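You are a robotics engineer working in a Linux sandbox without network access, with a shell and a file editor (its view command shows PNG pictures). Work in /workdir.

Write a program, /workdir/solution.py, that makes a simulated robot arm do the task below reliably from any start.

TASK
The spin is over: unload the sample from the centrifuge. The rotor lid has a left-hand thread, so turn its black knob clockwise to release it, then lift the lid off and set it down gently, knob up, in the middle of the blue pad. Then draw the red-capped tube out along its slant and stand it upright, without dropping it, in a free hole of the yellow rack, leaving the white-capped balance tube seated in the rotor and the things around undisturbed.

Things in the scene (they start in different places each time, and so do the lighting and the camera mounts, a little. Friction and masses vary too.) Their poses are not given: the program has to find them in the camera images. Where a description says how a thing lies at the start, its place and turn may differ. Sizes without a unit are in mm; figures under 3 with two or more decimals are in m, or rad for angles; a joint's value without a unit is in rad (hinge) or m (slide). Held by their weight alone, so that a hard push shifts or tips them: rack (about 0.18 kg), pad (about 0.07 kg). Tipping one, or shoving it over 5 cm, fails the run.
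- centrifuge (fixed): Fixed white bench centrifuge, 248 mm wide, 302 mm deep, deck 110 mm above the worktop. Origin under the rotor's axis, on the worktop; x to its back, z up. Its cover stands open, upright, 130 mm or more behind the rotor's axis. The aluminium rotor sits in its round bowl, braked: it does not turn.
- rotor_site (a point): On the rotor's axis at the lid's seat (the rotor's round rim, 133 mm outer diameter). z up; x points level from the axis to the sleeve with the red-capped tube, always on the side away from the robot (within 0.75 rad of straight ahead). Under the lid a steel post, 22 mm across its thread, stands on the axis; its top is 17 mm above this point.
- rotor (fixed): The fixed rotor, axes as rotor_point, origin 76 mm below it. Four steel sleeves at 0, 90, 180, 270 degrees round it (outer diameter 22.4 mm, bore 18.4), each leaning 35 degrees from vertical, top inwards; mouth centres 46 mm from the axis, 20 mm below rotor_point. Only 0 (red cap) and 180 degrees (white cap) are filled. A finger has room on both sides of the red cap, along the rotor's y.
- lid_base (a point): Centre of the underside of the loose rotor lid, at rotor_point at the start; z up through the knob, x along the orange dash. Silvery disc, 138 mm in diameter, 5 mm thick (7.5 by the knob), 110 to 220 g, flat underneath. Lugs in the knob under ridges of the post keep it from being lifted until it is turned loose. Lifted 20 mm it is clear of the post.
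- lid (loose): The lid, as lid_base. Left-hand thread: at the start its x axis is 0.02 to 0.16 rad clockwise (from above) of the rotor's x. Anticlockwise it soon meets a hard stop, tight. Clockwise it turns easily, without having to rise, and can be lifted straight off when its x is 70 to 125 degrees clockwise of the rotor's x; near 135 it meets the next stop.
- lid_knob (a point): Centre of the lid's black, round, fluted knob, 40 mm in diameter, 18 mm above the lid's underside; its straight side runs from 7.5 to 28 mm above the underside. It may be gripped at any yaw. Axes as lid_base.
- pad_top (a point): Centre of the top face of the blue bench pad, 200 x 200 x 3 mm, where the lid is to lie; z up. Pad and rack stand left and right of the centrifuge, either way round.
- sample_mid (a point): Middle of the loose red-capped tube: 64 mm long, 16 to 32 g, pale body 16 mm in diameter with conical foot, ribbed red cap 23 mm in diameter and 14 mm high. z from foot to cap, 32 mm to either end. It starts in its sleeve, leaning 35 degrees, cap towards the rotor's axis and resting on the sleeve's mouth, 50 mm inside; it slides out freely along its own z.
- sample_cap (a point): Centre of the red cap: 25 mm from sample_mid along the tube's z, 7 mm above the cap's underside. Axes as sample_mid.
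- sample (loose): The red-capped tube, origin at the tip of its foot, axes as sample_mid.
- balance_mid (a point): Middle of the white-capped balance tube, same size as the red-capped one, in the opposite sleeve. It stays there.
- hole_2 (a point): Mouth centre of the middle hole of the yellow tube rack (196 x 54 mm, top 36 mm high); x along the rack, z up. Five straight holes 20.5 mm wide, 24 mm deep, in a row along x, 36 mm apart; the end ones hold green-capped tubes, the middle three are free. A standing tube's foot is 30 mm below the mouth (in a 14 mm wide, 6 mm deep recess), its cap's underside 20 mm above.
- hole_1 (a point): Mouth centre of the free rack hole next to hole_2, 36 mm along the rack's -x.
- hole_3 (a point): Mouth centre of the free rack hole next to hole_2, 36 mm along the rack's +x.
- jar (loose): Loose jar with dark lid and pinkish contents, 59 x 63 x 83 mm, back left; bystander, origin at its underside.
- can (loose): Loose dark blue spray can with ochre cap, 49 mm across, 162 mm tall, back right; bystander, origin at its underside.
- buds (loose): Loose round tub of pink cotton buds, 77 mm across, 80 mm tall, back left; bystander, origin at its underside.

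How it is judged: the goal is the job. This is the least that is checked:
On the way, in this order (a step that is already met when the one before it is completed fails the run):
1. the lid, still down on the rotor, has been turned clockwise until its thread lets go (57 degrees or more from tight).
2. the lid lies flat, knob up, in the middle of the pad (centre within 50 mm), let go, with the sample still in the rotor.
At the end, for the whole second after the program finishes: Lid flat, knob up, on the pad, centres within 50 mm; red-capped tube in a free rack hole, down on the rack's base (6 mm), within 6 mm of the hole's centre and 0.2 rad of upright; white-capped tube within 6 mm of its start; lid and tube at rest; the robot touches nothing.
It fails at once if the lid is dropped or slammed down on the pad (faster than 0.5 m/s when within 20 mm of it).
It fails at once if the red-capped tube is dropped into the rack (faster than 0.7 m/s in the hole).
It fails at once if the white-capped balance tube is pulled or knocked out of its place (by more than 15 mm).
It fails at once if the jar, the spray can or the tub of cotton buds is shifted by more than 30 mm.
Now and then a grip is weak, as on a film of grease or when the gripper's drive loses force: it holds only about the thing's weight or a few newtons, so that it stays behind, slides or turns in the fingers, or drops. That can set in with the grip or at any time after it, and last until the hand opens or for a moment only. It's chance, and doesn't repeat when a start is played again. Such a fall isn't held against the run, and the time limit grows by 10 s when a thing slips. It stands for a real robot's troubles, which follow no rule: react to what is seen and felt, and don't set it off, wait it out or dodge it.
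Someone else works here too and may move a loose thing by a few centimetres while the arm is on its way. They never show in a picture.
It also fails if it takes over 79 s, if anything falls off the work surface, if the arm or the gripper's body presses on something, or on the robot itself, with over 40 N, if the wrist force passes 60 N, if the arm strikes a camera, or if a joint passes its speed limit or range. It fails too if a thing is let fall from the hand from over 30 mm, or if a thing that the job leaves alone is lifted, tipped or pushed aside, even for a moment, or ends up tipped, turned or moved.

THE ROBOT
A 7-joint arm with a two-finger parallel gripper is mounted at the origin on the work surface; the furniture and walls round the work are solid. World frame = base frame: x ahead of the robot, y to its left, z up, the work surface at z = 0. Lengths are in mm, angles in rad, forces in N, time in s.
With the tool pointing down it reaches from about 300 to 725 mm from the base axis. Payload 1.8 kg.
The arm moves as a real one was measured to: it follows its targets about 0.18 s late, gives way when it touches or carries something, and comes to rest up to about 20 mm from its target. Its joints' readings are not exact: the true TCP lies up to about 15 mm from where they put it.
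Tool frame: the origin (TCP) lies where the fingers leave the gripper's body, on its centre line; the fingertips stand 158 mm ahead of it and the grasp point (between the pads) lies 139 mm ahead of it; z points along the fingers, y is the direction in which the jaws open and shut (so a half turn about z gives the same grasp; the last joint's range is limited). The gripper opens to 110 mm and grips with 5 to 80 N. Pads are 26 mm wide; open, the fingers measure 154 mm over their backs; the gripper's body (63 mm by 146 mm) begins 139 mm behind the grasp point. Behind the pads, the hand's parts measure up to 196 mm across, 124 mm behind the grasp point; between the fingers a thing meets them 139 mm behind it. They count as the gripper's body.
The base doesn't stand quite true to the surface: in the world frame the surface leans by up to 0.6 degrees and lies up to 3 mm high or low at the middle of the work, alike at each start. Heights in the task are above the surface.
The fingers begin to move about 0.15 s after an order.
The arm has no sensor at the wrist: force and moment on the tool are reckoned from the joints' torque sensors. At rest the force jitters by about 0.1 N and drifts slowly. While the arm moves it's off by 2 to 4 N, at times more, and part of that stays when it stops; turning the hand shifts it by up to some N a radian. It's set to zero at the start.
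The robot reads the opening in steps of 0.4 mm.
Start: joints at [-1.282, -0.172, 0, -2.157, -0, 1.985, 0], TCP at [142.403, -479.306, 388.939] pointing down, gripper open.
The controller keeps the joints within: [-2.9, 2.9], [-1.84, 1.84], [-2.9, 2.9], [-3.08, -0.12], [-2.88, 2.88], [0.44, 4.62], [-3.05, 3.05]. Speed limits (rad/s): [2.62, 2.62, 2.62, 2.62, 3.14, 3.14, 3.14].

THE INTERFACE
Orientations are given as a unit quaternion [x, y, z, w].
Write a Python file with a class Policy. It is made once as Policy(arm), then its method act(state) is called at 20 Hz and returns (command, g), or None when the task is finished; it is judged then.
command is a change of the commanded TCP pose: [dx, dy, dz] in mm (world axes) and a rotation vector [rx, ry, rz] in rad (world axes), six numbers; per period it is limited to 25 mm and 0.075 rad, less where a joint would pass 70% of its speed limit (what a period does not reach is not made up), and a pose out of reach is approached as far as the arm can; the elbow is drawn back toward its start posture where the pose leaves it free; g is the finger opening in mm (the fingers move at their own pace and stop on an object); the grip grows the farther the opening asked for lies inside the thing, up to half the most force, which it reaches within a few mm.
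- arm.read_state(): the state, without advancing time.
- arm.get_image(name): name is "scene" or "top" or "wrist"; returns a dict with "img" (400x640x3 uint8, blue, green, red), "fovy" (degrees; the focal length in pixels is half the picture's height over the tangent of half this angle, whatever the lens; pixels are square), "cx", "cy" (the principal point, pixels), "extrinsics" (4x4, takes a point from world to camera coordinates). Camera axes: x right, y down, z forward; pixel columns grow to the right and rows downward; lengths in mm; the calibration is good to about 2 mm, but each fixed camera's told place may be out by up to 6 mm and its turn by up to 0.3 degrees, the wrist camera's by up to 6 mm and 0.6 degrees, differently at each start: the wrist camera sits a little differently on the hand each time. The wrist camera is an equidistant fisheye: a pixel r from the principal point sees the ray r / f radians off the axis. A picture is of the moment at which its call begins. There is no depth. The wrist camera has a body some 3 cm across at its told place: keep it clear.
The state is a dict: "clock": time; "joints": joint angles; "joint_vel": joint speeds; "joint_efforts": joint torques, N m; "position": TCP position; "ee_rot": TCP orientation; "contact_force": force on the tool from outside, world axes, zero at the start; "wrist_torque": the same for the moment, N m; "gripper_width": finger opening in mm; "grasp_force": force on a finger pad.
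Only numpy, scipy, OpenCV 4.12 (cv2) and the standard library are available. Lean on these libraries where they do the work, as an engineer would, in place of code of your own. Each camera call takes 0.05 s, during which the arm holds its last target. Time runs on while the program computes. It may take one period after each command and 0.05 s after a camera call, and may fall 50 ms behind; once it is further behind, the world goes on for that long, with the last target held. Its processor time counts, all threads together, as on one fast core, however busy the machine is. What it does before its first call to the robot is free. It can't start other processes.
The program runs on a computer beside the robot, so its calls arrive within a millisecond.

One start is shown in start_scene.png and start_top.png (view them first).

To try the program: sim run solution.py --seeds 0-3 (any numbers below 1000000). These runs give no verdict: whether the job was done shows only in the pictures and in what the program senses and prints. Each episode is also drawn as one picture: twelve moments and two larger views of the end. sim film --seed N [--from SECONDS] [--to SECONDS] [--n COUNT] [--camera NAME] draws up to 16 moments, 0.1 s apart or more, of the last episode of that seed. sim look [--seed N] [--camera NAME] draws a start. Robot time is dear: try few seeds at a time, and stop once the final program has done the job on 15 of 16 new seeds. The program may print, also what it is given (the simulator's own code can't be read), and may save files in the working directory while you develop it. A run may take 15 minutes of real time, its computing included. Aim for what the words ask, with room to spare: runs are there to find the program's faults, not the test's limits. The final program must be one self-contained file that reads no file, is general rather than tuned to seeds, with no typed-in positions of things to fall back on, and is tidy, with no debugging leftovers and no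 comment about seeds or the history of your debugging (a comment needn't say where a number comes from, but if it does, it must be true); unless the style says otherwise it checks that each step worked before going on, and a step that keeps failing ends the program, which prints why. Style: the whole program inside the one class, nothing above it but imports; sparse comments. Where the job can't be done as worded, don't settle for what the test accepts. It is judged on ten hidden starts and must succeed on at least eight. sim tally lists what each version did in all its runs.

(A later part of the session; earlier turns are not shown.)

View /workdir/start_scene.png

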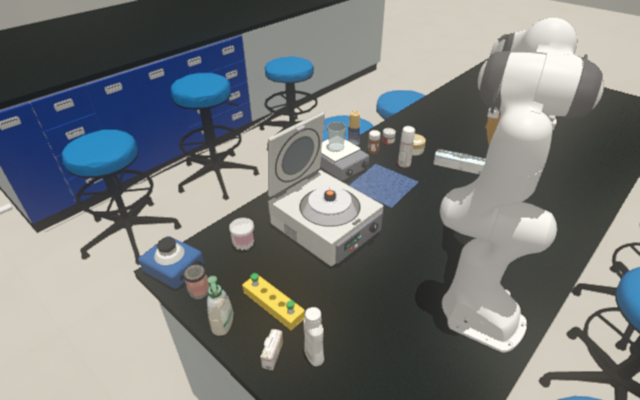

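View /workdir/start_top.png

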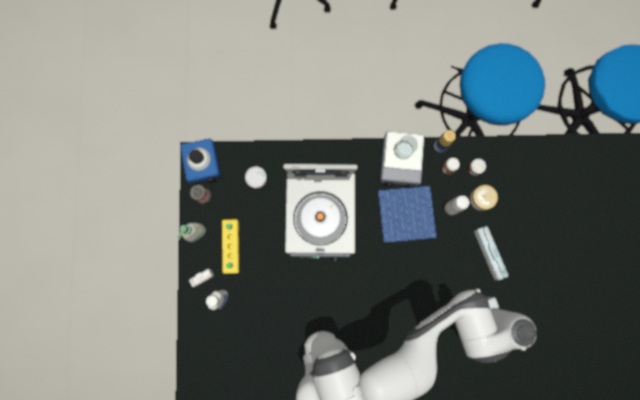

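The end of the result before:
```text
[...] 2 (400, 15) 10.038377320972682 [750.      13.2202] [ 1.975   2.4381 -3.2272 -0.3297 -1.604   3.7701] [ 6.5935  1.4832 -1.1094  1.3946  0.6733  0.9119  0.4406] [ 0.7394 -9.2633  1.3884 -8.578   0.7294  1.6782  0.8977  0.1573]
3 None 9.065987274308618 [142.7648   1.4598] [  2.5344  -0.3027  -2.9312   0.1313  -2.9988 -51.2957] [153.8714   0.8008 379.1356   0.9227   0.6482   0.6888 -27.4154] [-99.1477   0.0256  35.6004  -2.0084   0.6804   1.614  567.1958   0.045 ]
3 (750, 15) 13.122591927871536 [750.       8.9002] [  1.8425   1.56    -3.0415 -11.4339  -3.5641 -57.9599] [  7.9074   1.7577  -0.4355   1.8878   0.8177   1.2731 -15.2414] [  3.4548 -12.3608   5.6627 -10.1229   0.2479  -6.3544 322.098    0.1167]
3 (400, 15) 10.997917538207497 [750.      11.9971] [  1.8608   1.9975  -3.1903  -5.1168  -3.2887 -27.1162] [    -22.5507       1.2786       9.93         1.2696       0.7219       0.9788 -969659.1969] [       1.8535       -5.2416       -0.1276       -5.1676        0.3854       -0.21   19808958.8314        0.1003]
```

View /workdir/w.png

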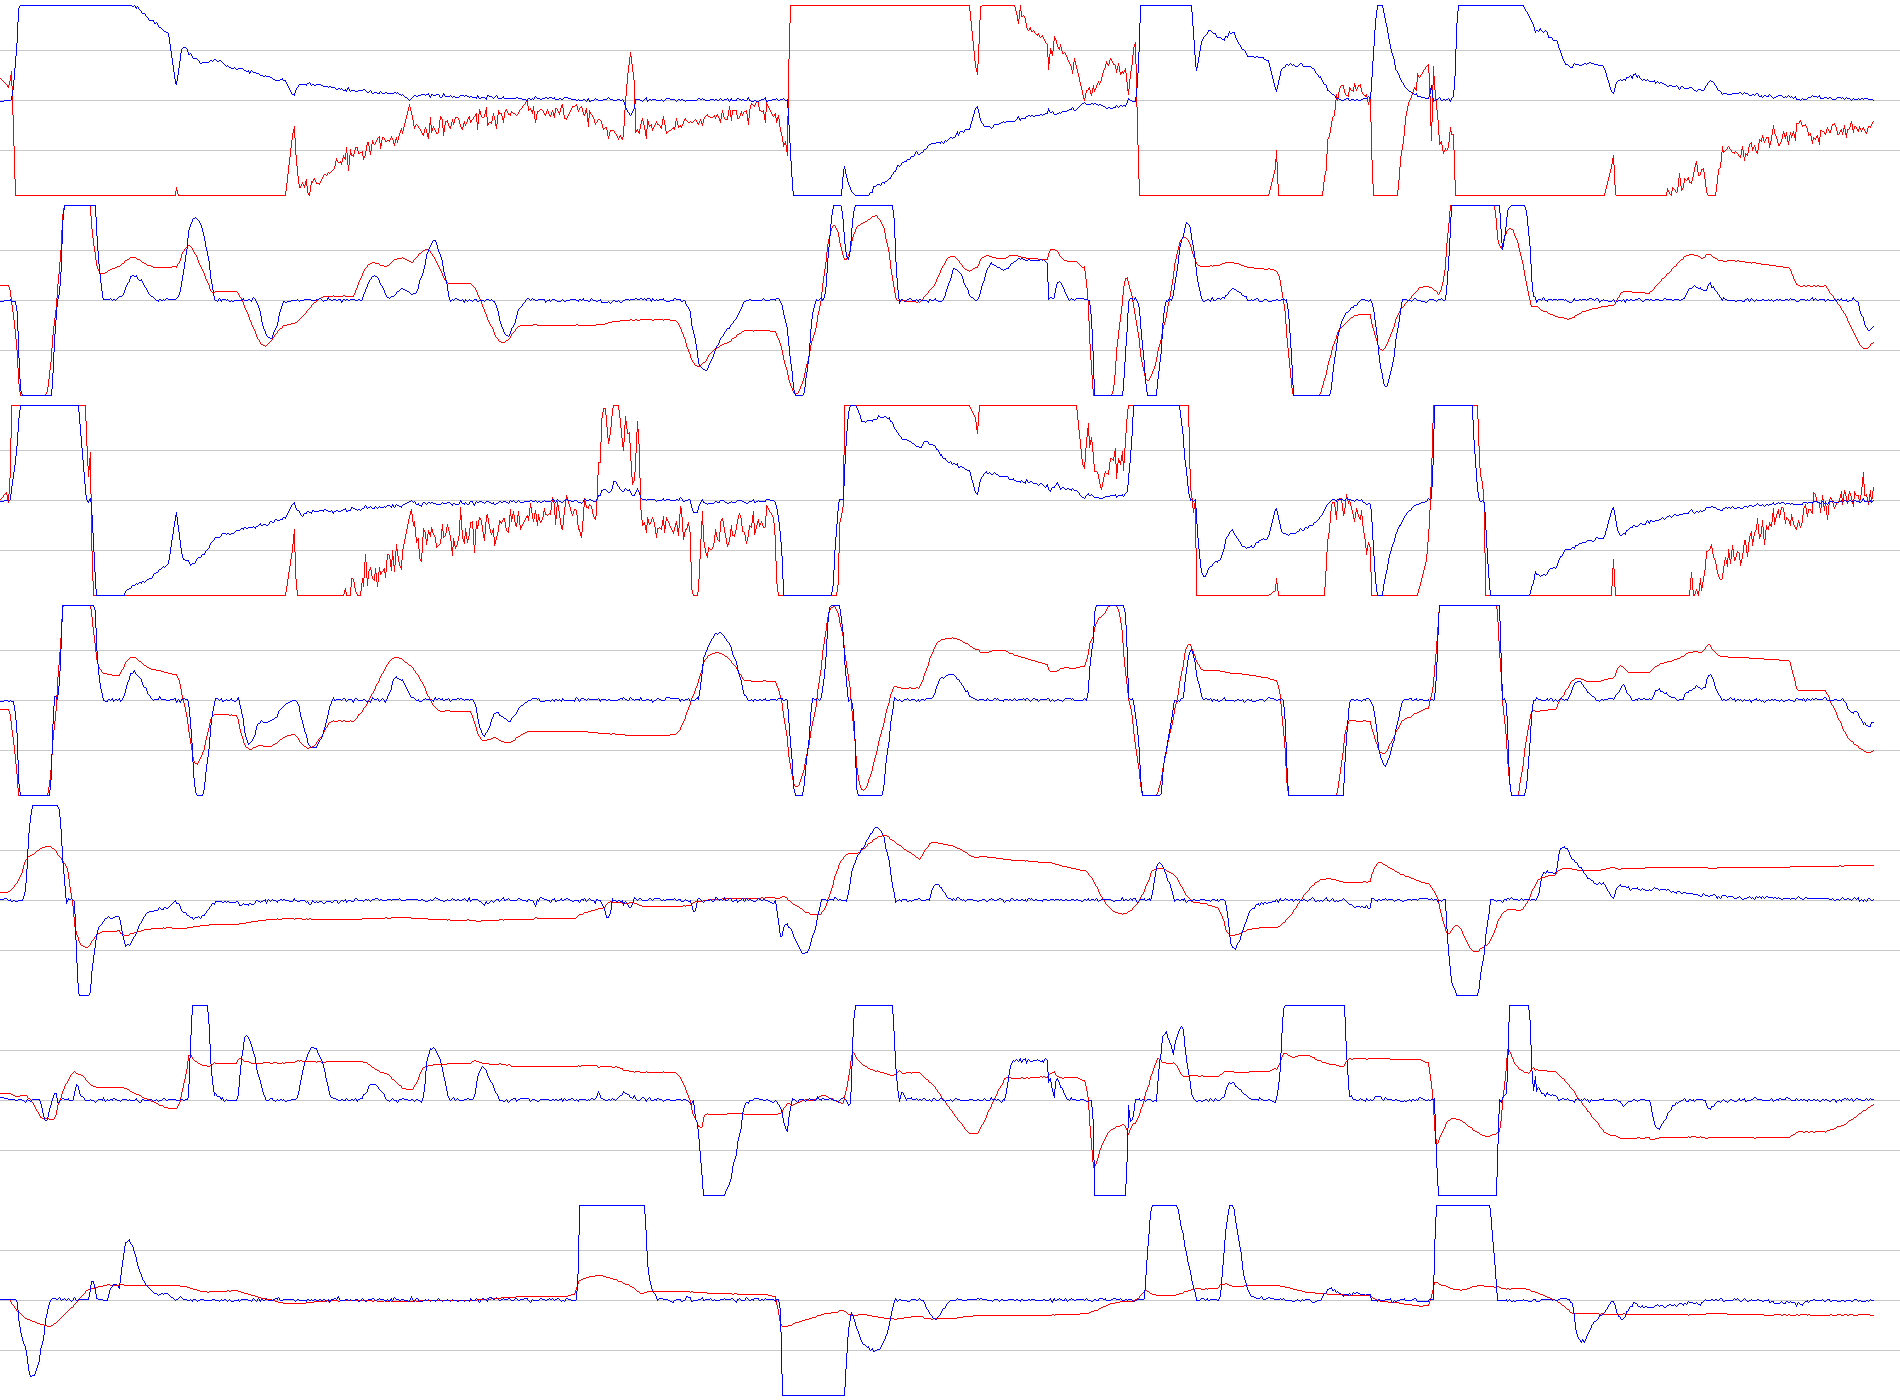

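```bash
cd /workdir; cat > p2.py <<'E'
import numpy as np, cv2, pickle, os, time
from scipy.spatial.transform import Rotation as Ro
def down(yaw,tilt=0): return Ro.from_euler('ZYX',[yaw,-tilt,np.pi])
G=np.array([0,0,150.])
DH=[(0,333,0),(0,0,-1),(0,316,1),(82.5,0,1),(-82.5,384,-1),(0,0,1),(88,0,1)]
def jac(q,P):
    R=np.eye(3);p=np.zeros(3);A=[];O=[]
    for (a,d,al),t in zip(DH,q):
        p=p+R[:,0]*a;R=R@Ro.from_euler('XZ',[al*np.pi/2,t]).as_matrix();p=p+R[:,2]*d;A.append(R[:,2]);O.append(p)
    return np.vstack([np.cross(A,P-np.array(O)).T/1000,np.array(A).T])
U=np.array([1e3]*3+[1]*3)
class Policy:
    def __init__(s, arm):
        s.arm=arm; s.st=arm.read_state(); s.cp=s.st['position'].copy(); s.cr=Ro.from_quat(s.st['ee_rot'])
        s.rr=s.cr; s.rp=s.cp+s.cr.apply(G); s.b=np.zeros(6); s.z=np.zeros(7); s.g=110; s.gen=s.run(); s.log=[]; s.hist=[(s.rp,s.cr)]*5; s.par=(0,0,0,0)
    def act(s, st):
        s.st=st
        try: next(s.gen)
        except StopIteration:
            pickle.dump(s.log,open('d/p2.pkl','wb')); return None
        s.hist=s.hist[1:]+[(s.rp,s.rr)]
        ki,fs,a,kp=s.par
        R=Ro.from_quat(st['ee_rot']);P=st['position']+R.apply(G)
        df=lambda a,b:np.r_[a[0]-b[0],(a[1]*b[1].inv()).as_rotvec()]
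        e=df(s.hist[0],(P,R));v=df(s.hist[-1],s.hist[-2])
        J=jac(st['joints'],P);J0=jac(st['joints'],st['position']);Ji=np.linalg.pinv(J)
        s.z=np.clip(s.z+Ji@((a*e+1000*v)/U),-1,1)
        K=np.diag([40,30,50,25,35,25,10.])+J0.T@np.diag([400]*3+[13]*3)@J0
        s.b+=ki*e
        o=s.b+kp*e+U*(J@np.linalg.solve(K,fs*s.z*[.4,1.4,.4,1.3,.65,.9,.42]))
        r=Ro.from_rotvec(o[3:])*s.rr;p=s.rp+o[:3]-r.apply(G)
        d=np.r_[p-s.cp,(r*s.cr.inv()).as_rotvec()]; s.cp=p; s.cr=r
        s.log.append(dict(st,e=e,z=s.z,v=v,b=s.b.copy(),cp=p,cr=r.as_quat(),par=s.par))
        return d,s.g
    def move(s,p,r,T):
        p0,r0=s.rp,s.rr; w=(r*r0.inv()).as_rotvec(); n=int(T*20)
        for i in range(1,n+1):
            u=i/n;u=u*u*(3-2*u); s.rp=p0+(p-p0)*u; s.rr=Ro.from_rotvec(w*u)*r0; yield
    def run(s):
        yield from s.move(np.array([500,-200,300.]),down(0),2)
        for i in range(10): yield
        s.par=(.1,.8,100,0)
        for i in range(30): yield
        for s.par in ((.15,0,0,.3),(.05,.6,100,0),(.05,.85,100,0),(.1,.7,200,.3),(.1,.7,50,.3),(.1,.6,100,.8)):
            for v,T in (([0,0,-50],1),([3,2,0],.3),([-3,-2,0],.3),([-35,0,50],1.5),([35,0,0],.7)):
                yield from s.move(s.rp+v,down(0),T)
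                for i in range(18): yield
E
time sim run p2.py --seeds 1
cat > v5.py <<'E'
import pickle,numpy as np,cv2
log=pickle.load(open('d/p2.pkl','rb'));t=np.array([l['clock'] for l in log]);E=np.array([l['e'] for l in log]);V=np.array([l['v'] for l in log]);B=np.array([l['b'] for l in log])
im=np.full((1200,1900,3),255,np.uint8)
for j in range(6):
    y0=100+200*j
    for y in (0,20,-20):cv2.line(im,(0,y0+y),(1900,y0+y),(200,200,200))
    for d,col in ((E,(0,0,255)),(V,(255,0,0)),(B,(0,160,0))):
        cv2.polylines(im,[np.c_[t*34,y0-np.clip(d[:,j]*(20 if j<3 else 4000),-95,95)].astype(np.int32)],0,col)
for p in dict.fromkeys(l['par'] for l in log):
    m=np.array([l['par']==p for l in log]);print(p,np.sqrt((E[m]**2).mean(0)).round(3),abs(E[m]).max(0).round(3));x=int(t[m][0]*34);cv2.line(im,(x,0),(x,1200),0)
cv2.imwrite('w.png',im)
E
python3 v5.py
```

View /workdir/w.png

```text
seed 1: ran (55.1 s)
  peaks (forces smoothed over 0.04 s; joint_speed as a share of its limit): {'wrist_N': 1.21, 'joint_speed': 0.17}
seed 1 drawn, picture: /workdir/pics/film_4_1.png
1 run
(0, 0, 0, 0) [3.437 9.625 4.177 0.012 0.015 0.034] [ 6.353 18.564  6.998  0.026  0.026  0.046]
(0.1, 0.8, 100, 0) [1.945 1.569 1.824 0.003 0.008 0.007] [4.689 2.821 4.185 0.005 0.023 0.017]
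(0.15, 0, 0, 0.3) [3.768e+00 1.120e+00 2.473e+00 2.000e-03 3.000e-03 5.000e-03] [1.5527e+01 3.2950e+00 7.2490e+00 6.0000e-03 7.0000e-03 2.0000e-02]
(0.05, 0.6, 100, 0) [3.061e+00 1.728e+00 1.861e+00 2.000e-03 4.000e-03 5.000e-03] [8.462e+00 3.524e+00 6.518e+00 4.000e-03 9.000e-03 9.000e-03]
(0.05, 0.85, 100, 0) [1.513e+00 1.245e+00 1.446e+00 2.000e-03 3.000e-03 1.000e-03] [5.016e+00 3.415e+00 4.069e+00 5.000e-03 8.000e-03 4.000e-03]
(0.1, 0.7, 200, 0.3) [1.651 0.917 1.162 0.002 0.002 0.002] [6.149e+00 2.753e+00 2.778e+00 4.000e-03 4.000e-03 6.000e-03]
(0.1, 0.7, 50, 0.3) [1.733 1.002 1.484 0.002 0.003 0.002] [5.437e+00 2.777e+00 3.312e+00 4.000e-03 6.000e-03 7.000e-03]
(0.1, 0.6, 100, 0.8) [1.654 0.836 1.313 0.002 0.003 0.002] [5.831e+00 2.618e+00 4.451e+00 4.000e-03 6.000e-03 7.000e-03]

real	2m45.859s
user	0m0.034s
sys	0m0.018s
```

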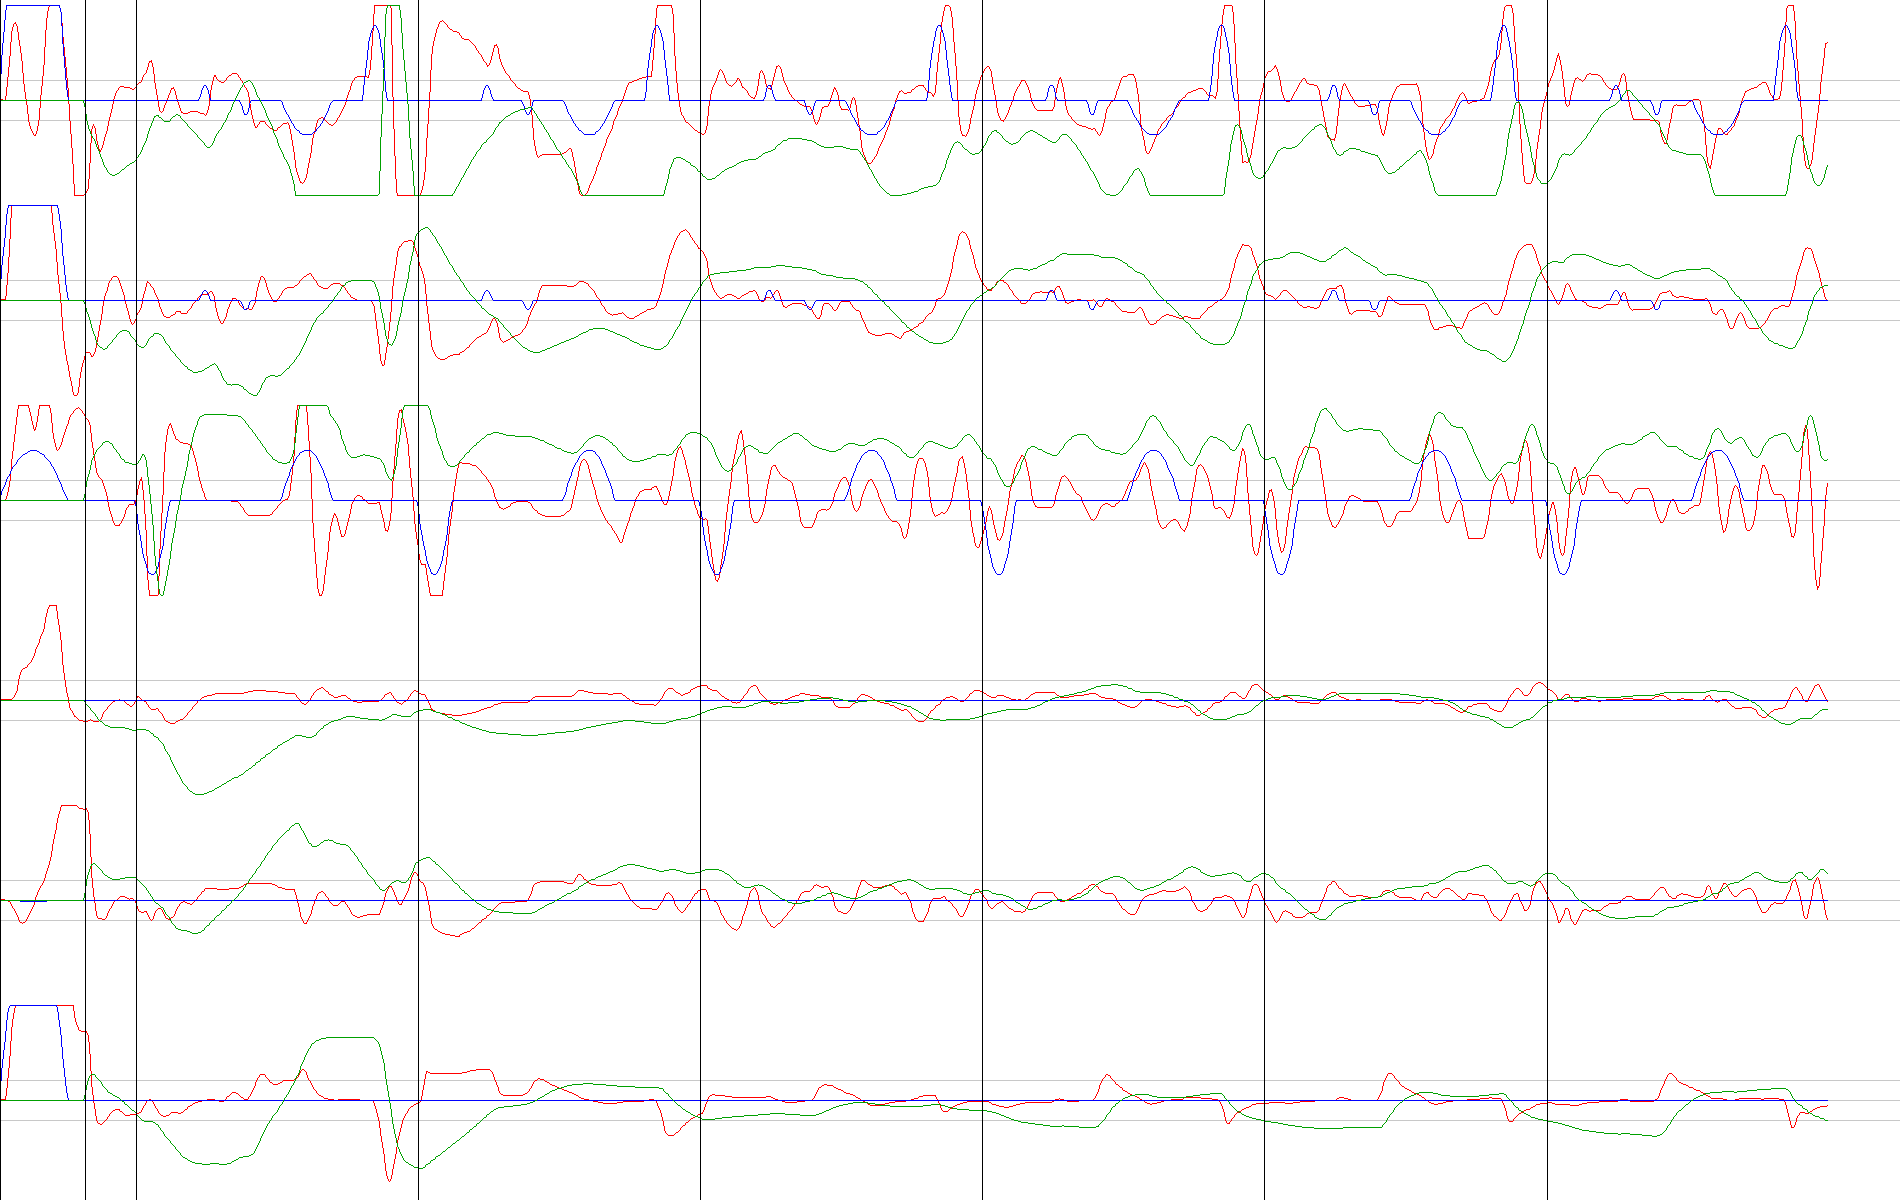

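```bash
cd /workdir; cat > solution.py <<'E'
import cv2
import numpy as np
from scipy.optimize import least_squares
from scipy.spatial import ConvexHull
from scipy.spatial.transform import Rotation


class Policy:
    """Unloads the centrifuge. Steps are generators that yield once per control period.

    Hand positions are those of the point midway between the fingertips, as the joints report it.
    """

    UP = np.array([0.0, 0.0, 1.0])
    TIP = np.array([0.0, 0.0, 158.0])
    FLIP = Rotation.from_euler("x", np.pi)

    # Hue, saturation and value bounds; a hue range may wrap round.
    ORANGE = ((5, 95, 70), (30, 255, 255))
    DASH = ((5, 70, 60), (35, 255, 255))
    AMBER = ((10, 130, 45), (31, 255, 255))
    YELLOW = ((22, 100, 55), (38, 255, 255))
    BLUE = ((100, 55, 45), (122, 195, 255))
    RED = ((172, 165, 45), (5, 255, 255))

    MARK_RADIUS = 10.5  # orange disc on the knob
    MARK_HEIGHT = 29.0  # above the lid's underside
    SEAT_HEIGHT = 133.0  # of the rotor's rim above the worktop
    SLANT = np.radians(35)

    # ---- seeing ----

    def look(self, name):
        state = self.arm.read_state()
        view = dict(self.arm.get_image(name))
        pose = np.linalg.inv(view["extrinsics"])
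        view["hsv"] = cv2.cvtColor(view["img"], cv2.COLOR_BGR2HSV)
        view["f"] = view["img"].shape[0] / 2 / np.tan(np.radians(view["fovy"] / 2))
        view["centre"] = np.array([view["cx"], view["cy"]])
        view["fisheye"] = name == "wrist"
        view["hidden"] = np.zeros(view["img"].shape[:2], np.uint8)
        view["tip"], view["hand"] = self.hand_pose(state)
        view["width"] = state["gripper_width"]
        if view["fisheye"]:
            pose = pose @ self.mount
        view["axes"], view["origin"] = pose[:3, :3], pose[:3, 3]
        if view["fisheye"]:
            for side in (-1, 1):
                profile = [(-0.8, 1.5), (5, 1.5), (21, -40), (34, -80), (44, -125), (-0.8, -125)]
                pixels = self.project(view, self.finger(view, side, profile, 14.2))
                cv2.fillConvexPoly(view["hidden"], cv2.convexHull(np.int32(pixels.round())), 255)
        return view

    @staticmethod
    def finger(view, side, profile, half_width=13.0):
        points = [(x, side * (view["width"] / 2 + y), z)
                  for y, z in profile for x in (-half_width, half_width)]
        return view["tip"] + view["hand"].apply(points)

    @staticmethod
    def project(view, points):
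        local = (np.atleast_2d(points) - view["origin"]) @ view["axes"]
        radius = np.linalg.norm(local[:, :2], axis=1, keepdims=True) + 1e-9
        reach = np.arctan2(radius, local[:, 2:]) if view["fisheye"] else radius / local[:, 2:]
        return view["centre"] + view["f"] * reach * local[:, :2] / radius

    @staticmethod
    def rectify(view, pixels):
        flat = (np.atleast_2d(pixels) - view["centre"]) / view["f"]
        radius = np.linalg.norm(flat, axis=1, keepdims=True) + 1e-9
        return flat * np.tan(radius) / radius if view["fisheye"] else flat

    def on_level(self, view, pixels, height):
        flat = self.rectify(view, pixels)
        rays = np.c_[flat, np.ones(len(flat))] @ view["axes"].T
        return view["origin"] + rays * (height - view["origin"][2]) / rays[:, 2:]

    @staticmethod
    def colour_mask(view, colour):
        low, high = colour
        spans = [(low[0], high[0])] if low[0] <= high[0] else [(low[0], 180), (0, high[0])]
        masks = [cv2.inRange(view["hsv"], (a, *low[1:]), (b, *high[1:])) for a, b in spans]
        return np.bitwise_or.reduce(masks) & ~view["hidden"]

    def blobs(self, view, colour, height, least=12):
        """Patches of a colour, with the place and area they would have at the given height."""
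        count, labels, stats, centres = cv2.connectedComponentsWithStats(self.colour_mask(view, colour))
        found = []
        for i in range(1, count):
            if stats[i, cv2.CC_STAT_AREA] >= least:
                place, right, below = self.on_level(view, centres[i] + [(0, 0), (1, 0), (0, 1)], height)
                area = stats[i, cv2.CC_STAT_AREA] * np.linalg.norm(np.cross(right - place, below - place))
                found.append({"mask": np.uint8(labels == i), "place": place, "area": area})
        return found

    @staticmethod
    def outline(view, mask):
        """Sub-pixel boundary of a coloured patch, leaving out what borders on the fingers."""
        zoom, box = 3, np.ones((3, 3), np.uint8)
        x, y, w, h = cv2.boundingRect(cv2.dilate(mask, box, iterations=3))
        mask = mask[y:y + h, x:x + w]
        chroma = np.float32(np.ptp(view["img"][y:y + h, x:x + w], axis=2)) * cv2.dilate(mask, box)
        share = np.maximum(chroma / (cv2.dilate(chroma, box, iterations=2) + 1), cv2.erode(mask, box))
        fine = np.uint8(cv2.resize(share, None, fx=zoom, fy=zoom) > 0.5)
        contours, _ = cv2.findContours(fine, cv2.RETR_EXTERNAL, cv2.CHAIN_APPROX_NONE)
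        pixels = (np.vstack(contours)[:, 0] + 0.5) / zoom - 0.5 + (x, y)
        column, row = np.int32(pixels.round()).T
        pixels = pixels[cv2.dilate(view["hidden"], box, iterations=2)[row, column] == 0]
        return pixels[::len(pixels) // 200 + 1]

    def misfit(self, view, pixels, points):
        """Signed distances, in pixels, from the silhouette of the convex body spanned by points."""
        local = (points - view["origin"]) @ view["axes"]
        sides = ConvexHull(local[:, :2] / local[:, 2:]).equations
        return view["f"] * (self.rectify(view, pixels) @ sides[:, :2].T + sides[:, 2]).max(axis=1)

    def fit(self, view, pixels, model, guess, spread):
        """Parameters of a convex model that match an outline, and the share of it that agrees."""
        guess, spread = np.array(guess, float), np.array(spread, float)
        if len(pixels) < 15:
            return guess, 0.0

        def residuals(step):
            return np.r_[self.misfit(view, pixels, model(guess + step * spread)), step]

        step = np.zeros(len(guess))
        for loss, scale in (("soft_l1", 1.5), ("cauchy", 0.7)):
            step = least_squares(residuals, step, loss=loss, f_scale=scale, ftol=1e-3, max_nfev=20).x
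        return guess + step * spread, np.mean(np.abs(residuals(step)[:len(pixels)]) < 1.5)

    @staticmethod
    def lathe(centre, axis, profile):
        """Points on rings, given as (radius, distance along the axis)."""
        angles = np.linspace(0, 2 * np.pi, 32, endpoint=False)
        across = np.cross(axis, np.eye(3)[np.argmin(np.abs(axis))])
        across /= np.linalg.norm(across)
        ring = np.outer(np.cos(angles), across) + np.outer(np.sin(angles), np.cross(axis, across))
        return np.vstack([centre + axis * along + ring * radius for radius, along in profile])

    @staticmethod
    def block(pose, length, width, height):
        """Corners of a box whose top face has its centre and yaw at pose."""
        corners = [(x * length / 2, y * width / 2, z) for x in (-1, 1) for y in (-1, 1) for z in (0, -height)]
        return pose[:3] + Rotation.from_euler("z", pose[3]).apply(corners)

    def calibrate(self):
        """Corrects the wrist camera's mounting so that the fingertips appear where they are."""
        view = self.look("wrist")
        view["hidden"][:] = 0
        patches = self.blobs(view, self.AMBER, 0, least=2500)
        edge = np.vstack([self.outline(view, patch["mask"]) for patch in patches] or [np.empty((0, 2))])
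        wedges = [self.finger(view, side, [(0, 0), (self.TIP_T, 0), (self.TIP_T + self.TAPER * 70, -70), (0, -70)]) for side in (-1, 1)]
        tips = [self.finger(view, side, [(0, 0)]).mean(axis=0) for side in (-1, 1)]

        def remount(step):
            self.mount[:3, :3] = Rotation.from_rotvec(0.005 * step[3:]).as_matrix()
            self.mount[:3, 3] = 5 * step[:3]
            return dict(view, axes=view["axes"] @ self.mount[:3, :3],
                        origin=view["origin"] + view["axes"] @ self.mount[:3, 3])

        def residuals(step, near):
            moved = remount(step)
            return np.concatenate([self.misfit(moved, *pair) for pair in zip(near, wedges)] + [0.5 * step])

        step = np.zeros(6)
        for _ in range(2):
            near = [edge[np.linalg.norm(edge - self.project(remount(step), tip), axis=1) < 45] for tip in tips]
            if min(map(len, near)) < 10:
                raise RuntimeError("the wrist camera does not see the fingertips")
            step = least_squares(residuals, step, loss="soft_l1", f_scale=0.5, ftol=1e-4, args=(near,)).x
        remount(step)
        return residuals(step, near)
E
cat > off.py <<'E'
import pickle,glob,time,numpy as np,cv2
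from scipy.spatial.transform import Rotation as Ro
from solution import Policy
np.set_printoptions(precision=2,suppress=True,linewidth=200)
class Arm:
    def read_state(s): return s.d['st']
    def get_image(s,n): return s.d[n]
def mk(d):
    a=Arm();a.d=d;p=Policy.__new__(Policy);p.arm=a;p.mount=np.eye(4)
    p.hand_pose=lambda st:(st['position']+Ro.from_quat(st['ee_rot']).apply(p.TIP),Ro.from_quat(st['ee_rot']))
    return p
E
cat > t1.py <<'E'
from off import *
log,pics=pickle.load(open('d/p1.pkl','rb'));P={p['tag']:p for p in pics}
for T in (0,1,2):
  for S in (.3,.35,.4,.45):
    Policy.TIP_T=T;Policy.TAPER=S;o=[]
    for f in glob.glob('d/s_*'):
        p=mk(pickle.load(open(f,'rb')));r=p.calibrate();o+=[r.std().round(3),p.mount[:3,3],np.degrees(Ro.from_matrix(p.mount[:3,:3]).as_rotvec())]
    print(T,S,*o)
Policy.TIP_T=1;Policy.TAPER=.35
p=mk(P['start']);p.calibrate();ims=[]
for t in P:
    p.arm.d=P[t];t0=time.process_time();v=p.look('wrist');im=v['img'].copy();im[cv2.Canny(v['hidden'],50,100)>0]=(255,0,255);ims.append(im)
    if t in('k90','k40','k25','k4','grip','turned','lifted','pad','let go'):
        z=v['tip'][2]+15 if t in('lifted','pad','let go') else 162
        b=min(p.blobs(v,p.ORANGE,z,100),key=lambda b:np.linalg.norm(b['place']-v['tip']))
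        x,q=p.fit(v,p.outline(v,b['mask']),lambda x:p.lathe(x,p.UP,[(10.5,0)]),b['place'],[20]*3);print(t,x,q,v['hand'].inv().apply(x-v['tip']),b['place'],b['area'],time.process_time()-t0)
    if t in('pad','let go','k90','k4'):
        b=max(p.blobs(v,p.BLUE,3,100),key=lambda b:b['mask'].sum());print('  pad',p.fit(v,p.outline(v,b['mask']),lambda x:p.block(x,200,200,3),[412,-326,3,0],[30,30,15,.3]))
    if t in('rack','k90'):
        b=max(p.blobs(v,p.YELLOW,3,100),key=lambda b:b['mask'].sum());print('  rack',p.fit(v,p.outline(v,b['mask']),lambda x:p.block(x,196,54,36),[525,392,36,0],[30,30,15,.3]))
    if t[:5]=='rotor':
        b=min(p.blobs(v,p.RED,120,100),key=lambda b:np.linalg.norm(b['place']-v['tip']));ax=np.array([-.574*.985,-.574*.17,.819])
        print(t,p.fit(v,p.outline(v,b['mask']),lambda x:p.lathe(x,ax,[(11.5,7),(11.5,-7)]),b['place'],[20]*3),b['place'])
cv2.imwrite('m.png',np.vstack([np.hstack([ims[0],ims[5]]),np.hstack([ims[4],ims[12]])]))
E
python3 t1.py
```

View /workdir/m.png

```text
0 0.3 1.27 [ 5.79 16.05 -0.73] [ 4.91 -0.09  0.62] 1.263 [ 0.36 14.45  0.03] [ 4.78 -0.07  0.64]
0 0.35 0.98 [ 5.82 11.13 -0.52] [ 3.69 -0.09  0.56] 0.964 [0.36 9.44 0.27] [ 3.53 -0.07  0.59]
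0 0.4 0.709 [ 5.68  6.23 -0.21] [ 2.48 -0.06  0.49] 0.687 [0.25 4.43 0.63] [ 2.28 -0.05  0.55]
0 0.45 0.474 [5.43 1.46 0.22] [ 1.29 -0.01  0.43] 0.451 [-0.03 -0.33  1.08] [1.09 0.01 0.51]
1 0.3 1.172 [ 5.58 15.18 -0.74] [ 4.78 -0.04  0.57] 1.169 [ 0.21 13.86 -0.05] [ 4.72 -0.05  0.6 ]
1 0.35 0.884 [ 5.59 10.25 -0.5 ] [ 3.56 -0.04  0.5 ] 0.866 [0.16 8.55 0.27] [ 3.39 -0.03  0.56]
1 0.4 0.617 [ 5.44  5.35 -0.15] [ 2.34 -0.01  0.44] 0.594 [-0.    3.56  0.66] [2.15 0.01 0.51]
1 0.45 0.391 [5.21 0.67 0.32] [1.18 0.03 0.38] 0.366 [-0.39 -1.08  1.16] [0.99 0.09 0.46]
2 0.3 1.094 [ 5.98 14.39 -0.76] [ 4.66 -0.13  0.53] 1.095 [ 0.05 12.29 -0.06] [ 4.4  -0.01  0.56]
2 0.35 0.804 [ 5.86  9.32 -0.49] [ 3.4  -0.11  0.47] 0.788 [-0.02  7.14  0.27] [3.12 0.   0.52]
2 0.4 0.539 [ 5.5   4.42 -0.07] [ 2.19 -0.03  0.39] 0.508 [0.08 2.51 0.74] [ 1.96 -0.02  0.49]
2 0.45 0.324 [ 5.24 -0.21  0.51] [1.04 0.02 0.33] 0.296 [-0.52 -2.08  1.31] [0.82 0.11 0.43]
k90 [524.94   0.82 168.77] 1.0 [ 5.27 10.49 62.39] [523.64   0.89 162.  ] 381.89180447996216 0.017748824999999968
  pad (array([ 423.29, -349.5 ,  -18.9 ,    0.1 ]), np.float64(0.717391304347826))
  rack (array([548.15, 386.65,  30.96,   0.11]), np.float64(0.7619047619047619))
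k40 [521.81   1.74 168.43] 1.0 [ 3.47 -0.98 13.34] [520.28   2.   162.  ] 379.397169538199 0.0184166720000003
k25 [520.67   2.19 167.87] 1.0 [ 1.57 -0.14 -2.15] [519.07   2.47 162.  ] 381.62862479811605 0.016851047000000285
k4 [519.53   2.56 168.09] 1.0 [  1.43  -0.32 -22.33] [517.75   2.93 162.  ] 382.84360368972517 0.016882833000000375
  pad (array([ 417.18, -350.76,  -21.34,    0.1 ]), np.float64(0.6761363636363636))
grip [519.32   1.91 167.71] 1.0 [  1.65   0.25 -22.26] [517.64   2.19 162.  ] 378.2112919733335 0.016703541000000044
turned [518.49   3.58 169.91] 1.0 [  2.12   0.41 -23.36] [518.98   6.04 162.  ] 403.3156205830197 0.015762800000000077
lifted [517.42  -0.53 227.21] 1.0 [  2.     0.37 -23.16] [518.01   1.97 219.04] 404.9817531357638 0.01614521900000021
pad [ 415.87 -328.82   72.15] 1.0 [  1.69   0.25 -22.38] [ 414.2  -327.48   64.76] 409.77554026965635 0.016707059999999885
  pad (array([ 414.8 , -339.9 ,    0.44,    0.11]), np.float64(0.57))
let go [ 413.24 -325.8    36.4 ] 1.0 [  1.45   0.46 -25.43] [ 410.48 -323.57   26.  ] 426.24632002308977 0.01714356100000014
  pad (array([ 412.74, -338.18,    1.07,    0.11]), np.float64(0.52))
rotor (array([563.82,   9.44,  94.65]), np.float64(1.0)) [565.71   7.72 120.  ]
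rotor2 (array([573.01,  17.6 , 102.03]), np.float64(1.0)) [565.86  15.86 120.  ]
  rack (array([539.53, 388.46,  39.37,   0.05]), np.float64(0.8066298342541437))
```

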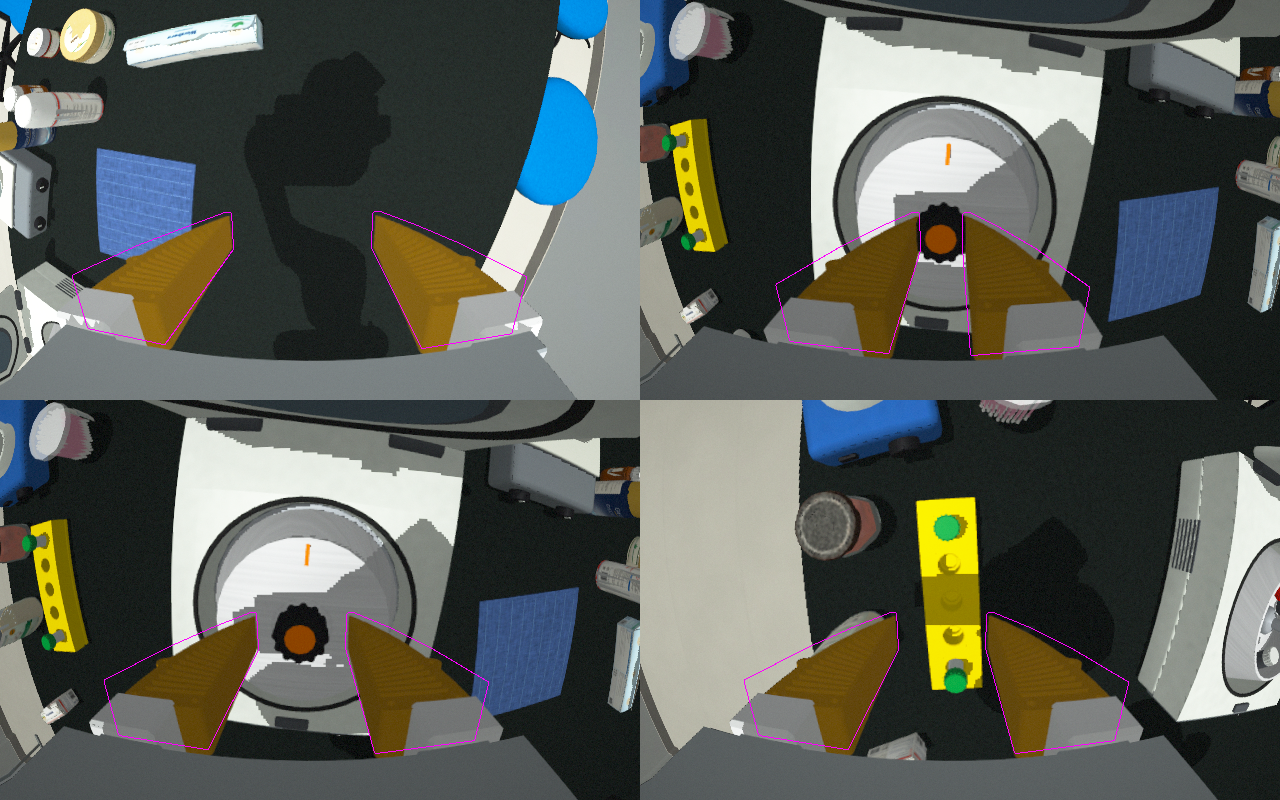

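```bash
cd /workdir; cat > t2.py <<'E'
from off import *
log,pics=pickle.load(open('d/p1.pkl','rb'));P={p['tag']:p for p in pics}
for T in (0,1,1.5,2):
  for S in (.46,.48,.5,.52,.55):
    Policy.TIP_T=T;Policy.TAPER=S;o=[]
    for f in glob.glob('d/s_*'):
        p=mk(pickle.load(open(f,'rb')));r=p.calibrate();o+=[r.std().round(3),p.mount[:3,3],np.degrees(Ro.from_matrix(p.mount[:3,:3]).as_rotvec())]
    print(T,S,*o)
Policy.TIP_T=1.5;Policy.TAPER=.48
p=mk(P['start']);p.calibrate();ims=[]
X,Y=np.meshgrid(np.linspace(640,400,600),np.linspace(120,-120,600),indexing='ij')
for t,c,z in (('start','top',140),('k40','wrist',140),('rotor','wrist',122),('rotor2','wrist',122),('turned','wrist',140),('pad','top',122)):
    p.arm.d=P[t];v=p.look(c);print(t,P[t]['st']['joints'],v['tip'],v['origin'])
    u=p.project(v,np.c_[X.ravel(),Y.ravel(),np.full(X.size,z)]).reshape(600,600,2).astype(np.float32)
    im=cv2.remap(v['img'],u,None,cv2.INTER_CUBIC);im[300]=255,0,0;im[:,300]=255,0,0;ims.append(im)
cv2.imwrite('m.png',np.vstack([np.hstack(ims[:3]),np.hstack(ims[3:])]))
E
python3 t2.py
```

View /workdir/m.png

```text
0 0.46 0.434 [5.37 0.54 0.31] [1.07 0.   0.42] 0.412 [-0.11 -1.23  1.18] [0.87 0.03 0.5 ]
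0 0.48 0.365 [ 5.28 -1.2   0.52] [0.64 0.02 0.39] 0.345 [-0.28 -2.93  1.38] [0.45 0.07 0.47]
0 0.5 0.313 [ 5.21 -2.68  0.74] [0.28 0.03 0.36] 0.295 [-0.46 -4.2   1.56] [0.15 0.11 0.45]
0 0.52 0.277 [ 5.17 -3.71  0.92] [0.04 0.04 0.33] 0.262 [-0.6  -5.07  1.7 ] [-0.05  0.14  0.42]
0 0.55 0.26 [ 5.15 -4.97  1.18] [-0.24  0.03  0.29] 0.252 [-0.77 -6.39  1.95] [-0.35  0.17  0.38]
1 0.46 0.354 [ 5.17 -0.2   0.43] [0.97 0.04 0.37] 0.329 [-0.47 -1.95  1.27] [0.78 0.11 0.45]
1 0.48 0.293 [ 5.13 -1.82  0.67] [0.57 0.05 0.34] 0.27 [-0.64 -3.5   1.49] [0.4  0.14 0.42]
1 0.5 0.251 [ 5.13 -3.15  0.9 ] [0.25 0.04 0.32] 0.231 [-0.76 -4.62  1.68] [0.13 0.17 0.4 ]
1 0.52 0.23 [ 5.13 -4.08  1.1 ] [0.04 0.04 0.29] 0.215 [-0.84 -5.39  1.83] [-0.04  0.18  0.37]
1 0.55 0.243 [ 5.12 -5.21  1.36] [-0.21  0.03  0.25] 0.236 [-0.96 -6.5   2.07] [-0.29  0.21  0.35]
1.5 0.46 0.32 [ 5.09 -0.58  0.5 ] [0.92 0.05 0.34] 0.294 [-0.62 -2.32  1.33] [0.73 0.14 0.43]
1.5 0.48 0.265 [ 5.09 -2.12  0.75] [0.54 0.05 0.32] 0.241 [-0.75 -3.79  1.56] [0.37 0.17 0.41]
1.5 0.5 0.231 [ 5.1  -3.38  0.99] [0.24 0.04 0.29] 0.21 [-0.8  -4.84  1.76] [0.12 0.18 0.38]
1.5 0.52 0.221 [ 5.07 -4.25  1.18] [0.04 0.05 0.26] 0.207 [-0.91 -5.56  1.9 ] [-0.04  0.2   0.36]
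1.5 0.55 0.251 [ 4.98 -5.31  1.41] [-0.19  0.06  0.23] 0.248 [-1.03 -6.61  2.12] [-0.28  0.22  0.33]
2 0.46 0.292 [ 5.19 -1.    0.63] [0.85 0.02 0.32] 0.266 [-0.63 -2.85  1.43] [0.63 0.14 0.41]
2 0.48 0.244 [ 5.09 -2.36  0.85] [0.53 0.04 0.29] 0.223 [-0.81 -4.16  1.64] [0.31 0.18 0.39]
2 0.5 0.22 [ 5.05 -3.59  1.09] [0.23 0.05 0.26] 0.207 [-0.94 -5.07  1.82] [0.1  0.2  0.36]
2 0.52 0.224 [ 5.   -4.46  1.27] [0.03 0.06 0.24] 0.218 [-1.03 -5.75  1.96] [-0.05  0.22  0.34]
2 0.55 0.269 [ 4.93 -5.58  1.49] [-0.22  0.07  0.21] 0.272 [-1.13 -6.76  2.18] [-0.27  0.24  0.31]
start [-1.28 -0.16  0.   -2.16  0.    1.99  0.  ] [ 142.21 -478.61  226.1 ] [ 305.49   14.9  1950.1 ]
k40 [-0.07 -0.08  0.07 -2.18  0.01  2.11  0.  ] [518.31   0.79 181.76] [597.02 -10.23 401.38]
rotor [-0.13 -0.08  0.13 -2.18  0.01  2.11 -0.  ] [518.62   2.26 181.08] [597.75  -8.66 400.55]
rotor2 [-0.   -0.41  0.01 -2.86  0.01  3.05  0.01] [527.44   2.65 175.6 ] [468.12  -8.71 401.21]
turned [-0.02 -0.04  0.03 -2.24 -0.01  2.2   1.62] [519.11   5.55 146.54] [504.4  -71.93 366.38]
pad [-0.57  0.14 -0.1  -2.29  0.02  2.44 -0.19] [ 414.67 -327.88   49.76] [ 305.49   14.9  1950.1 ]
```

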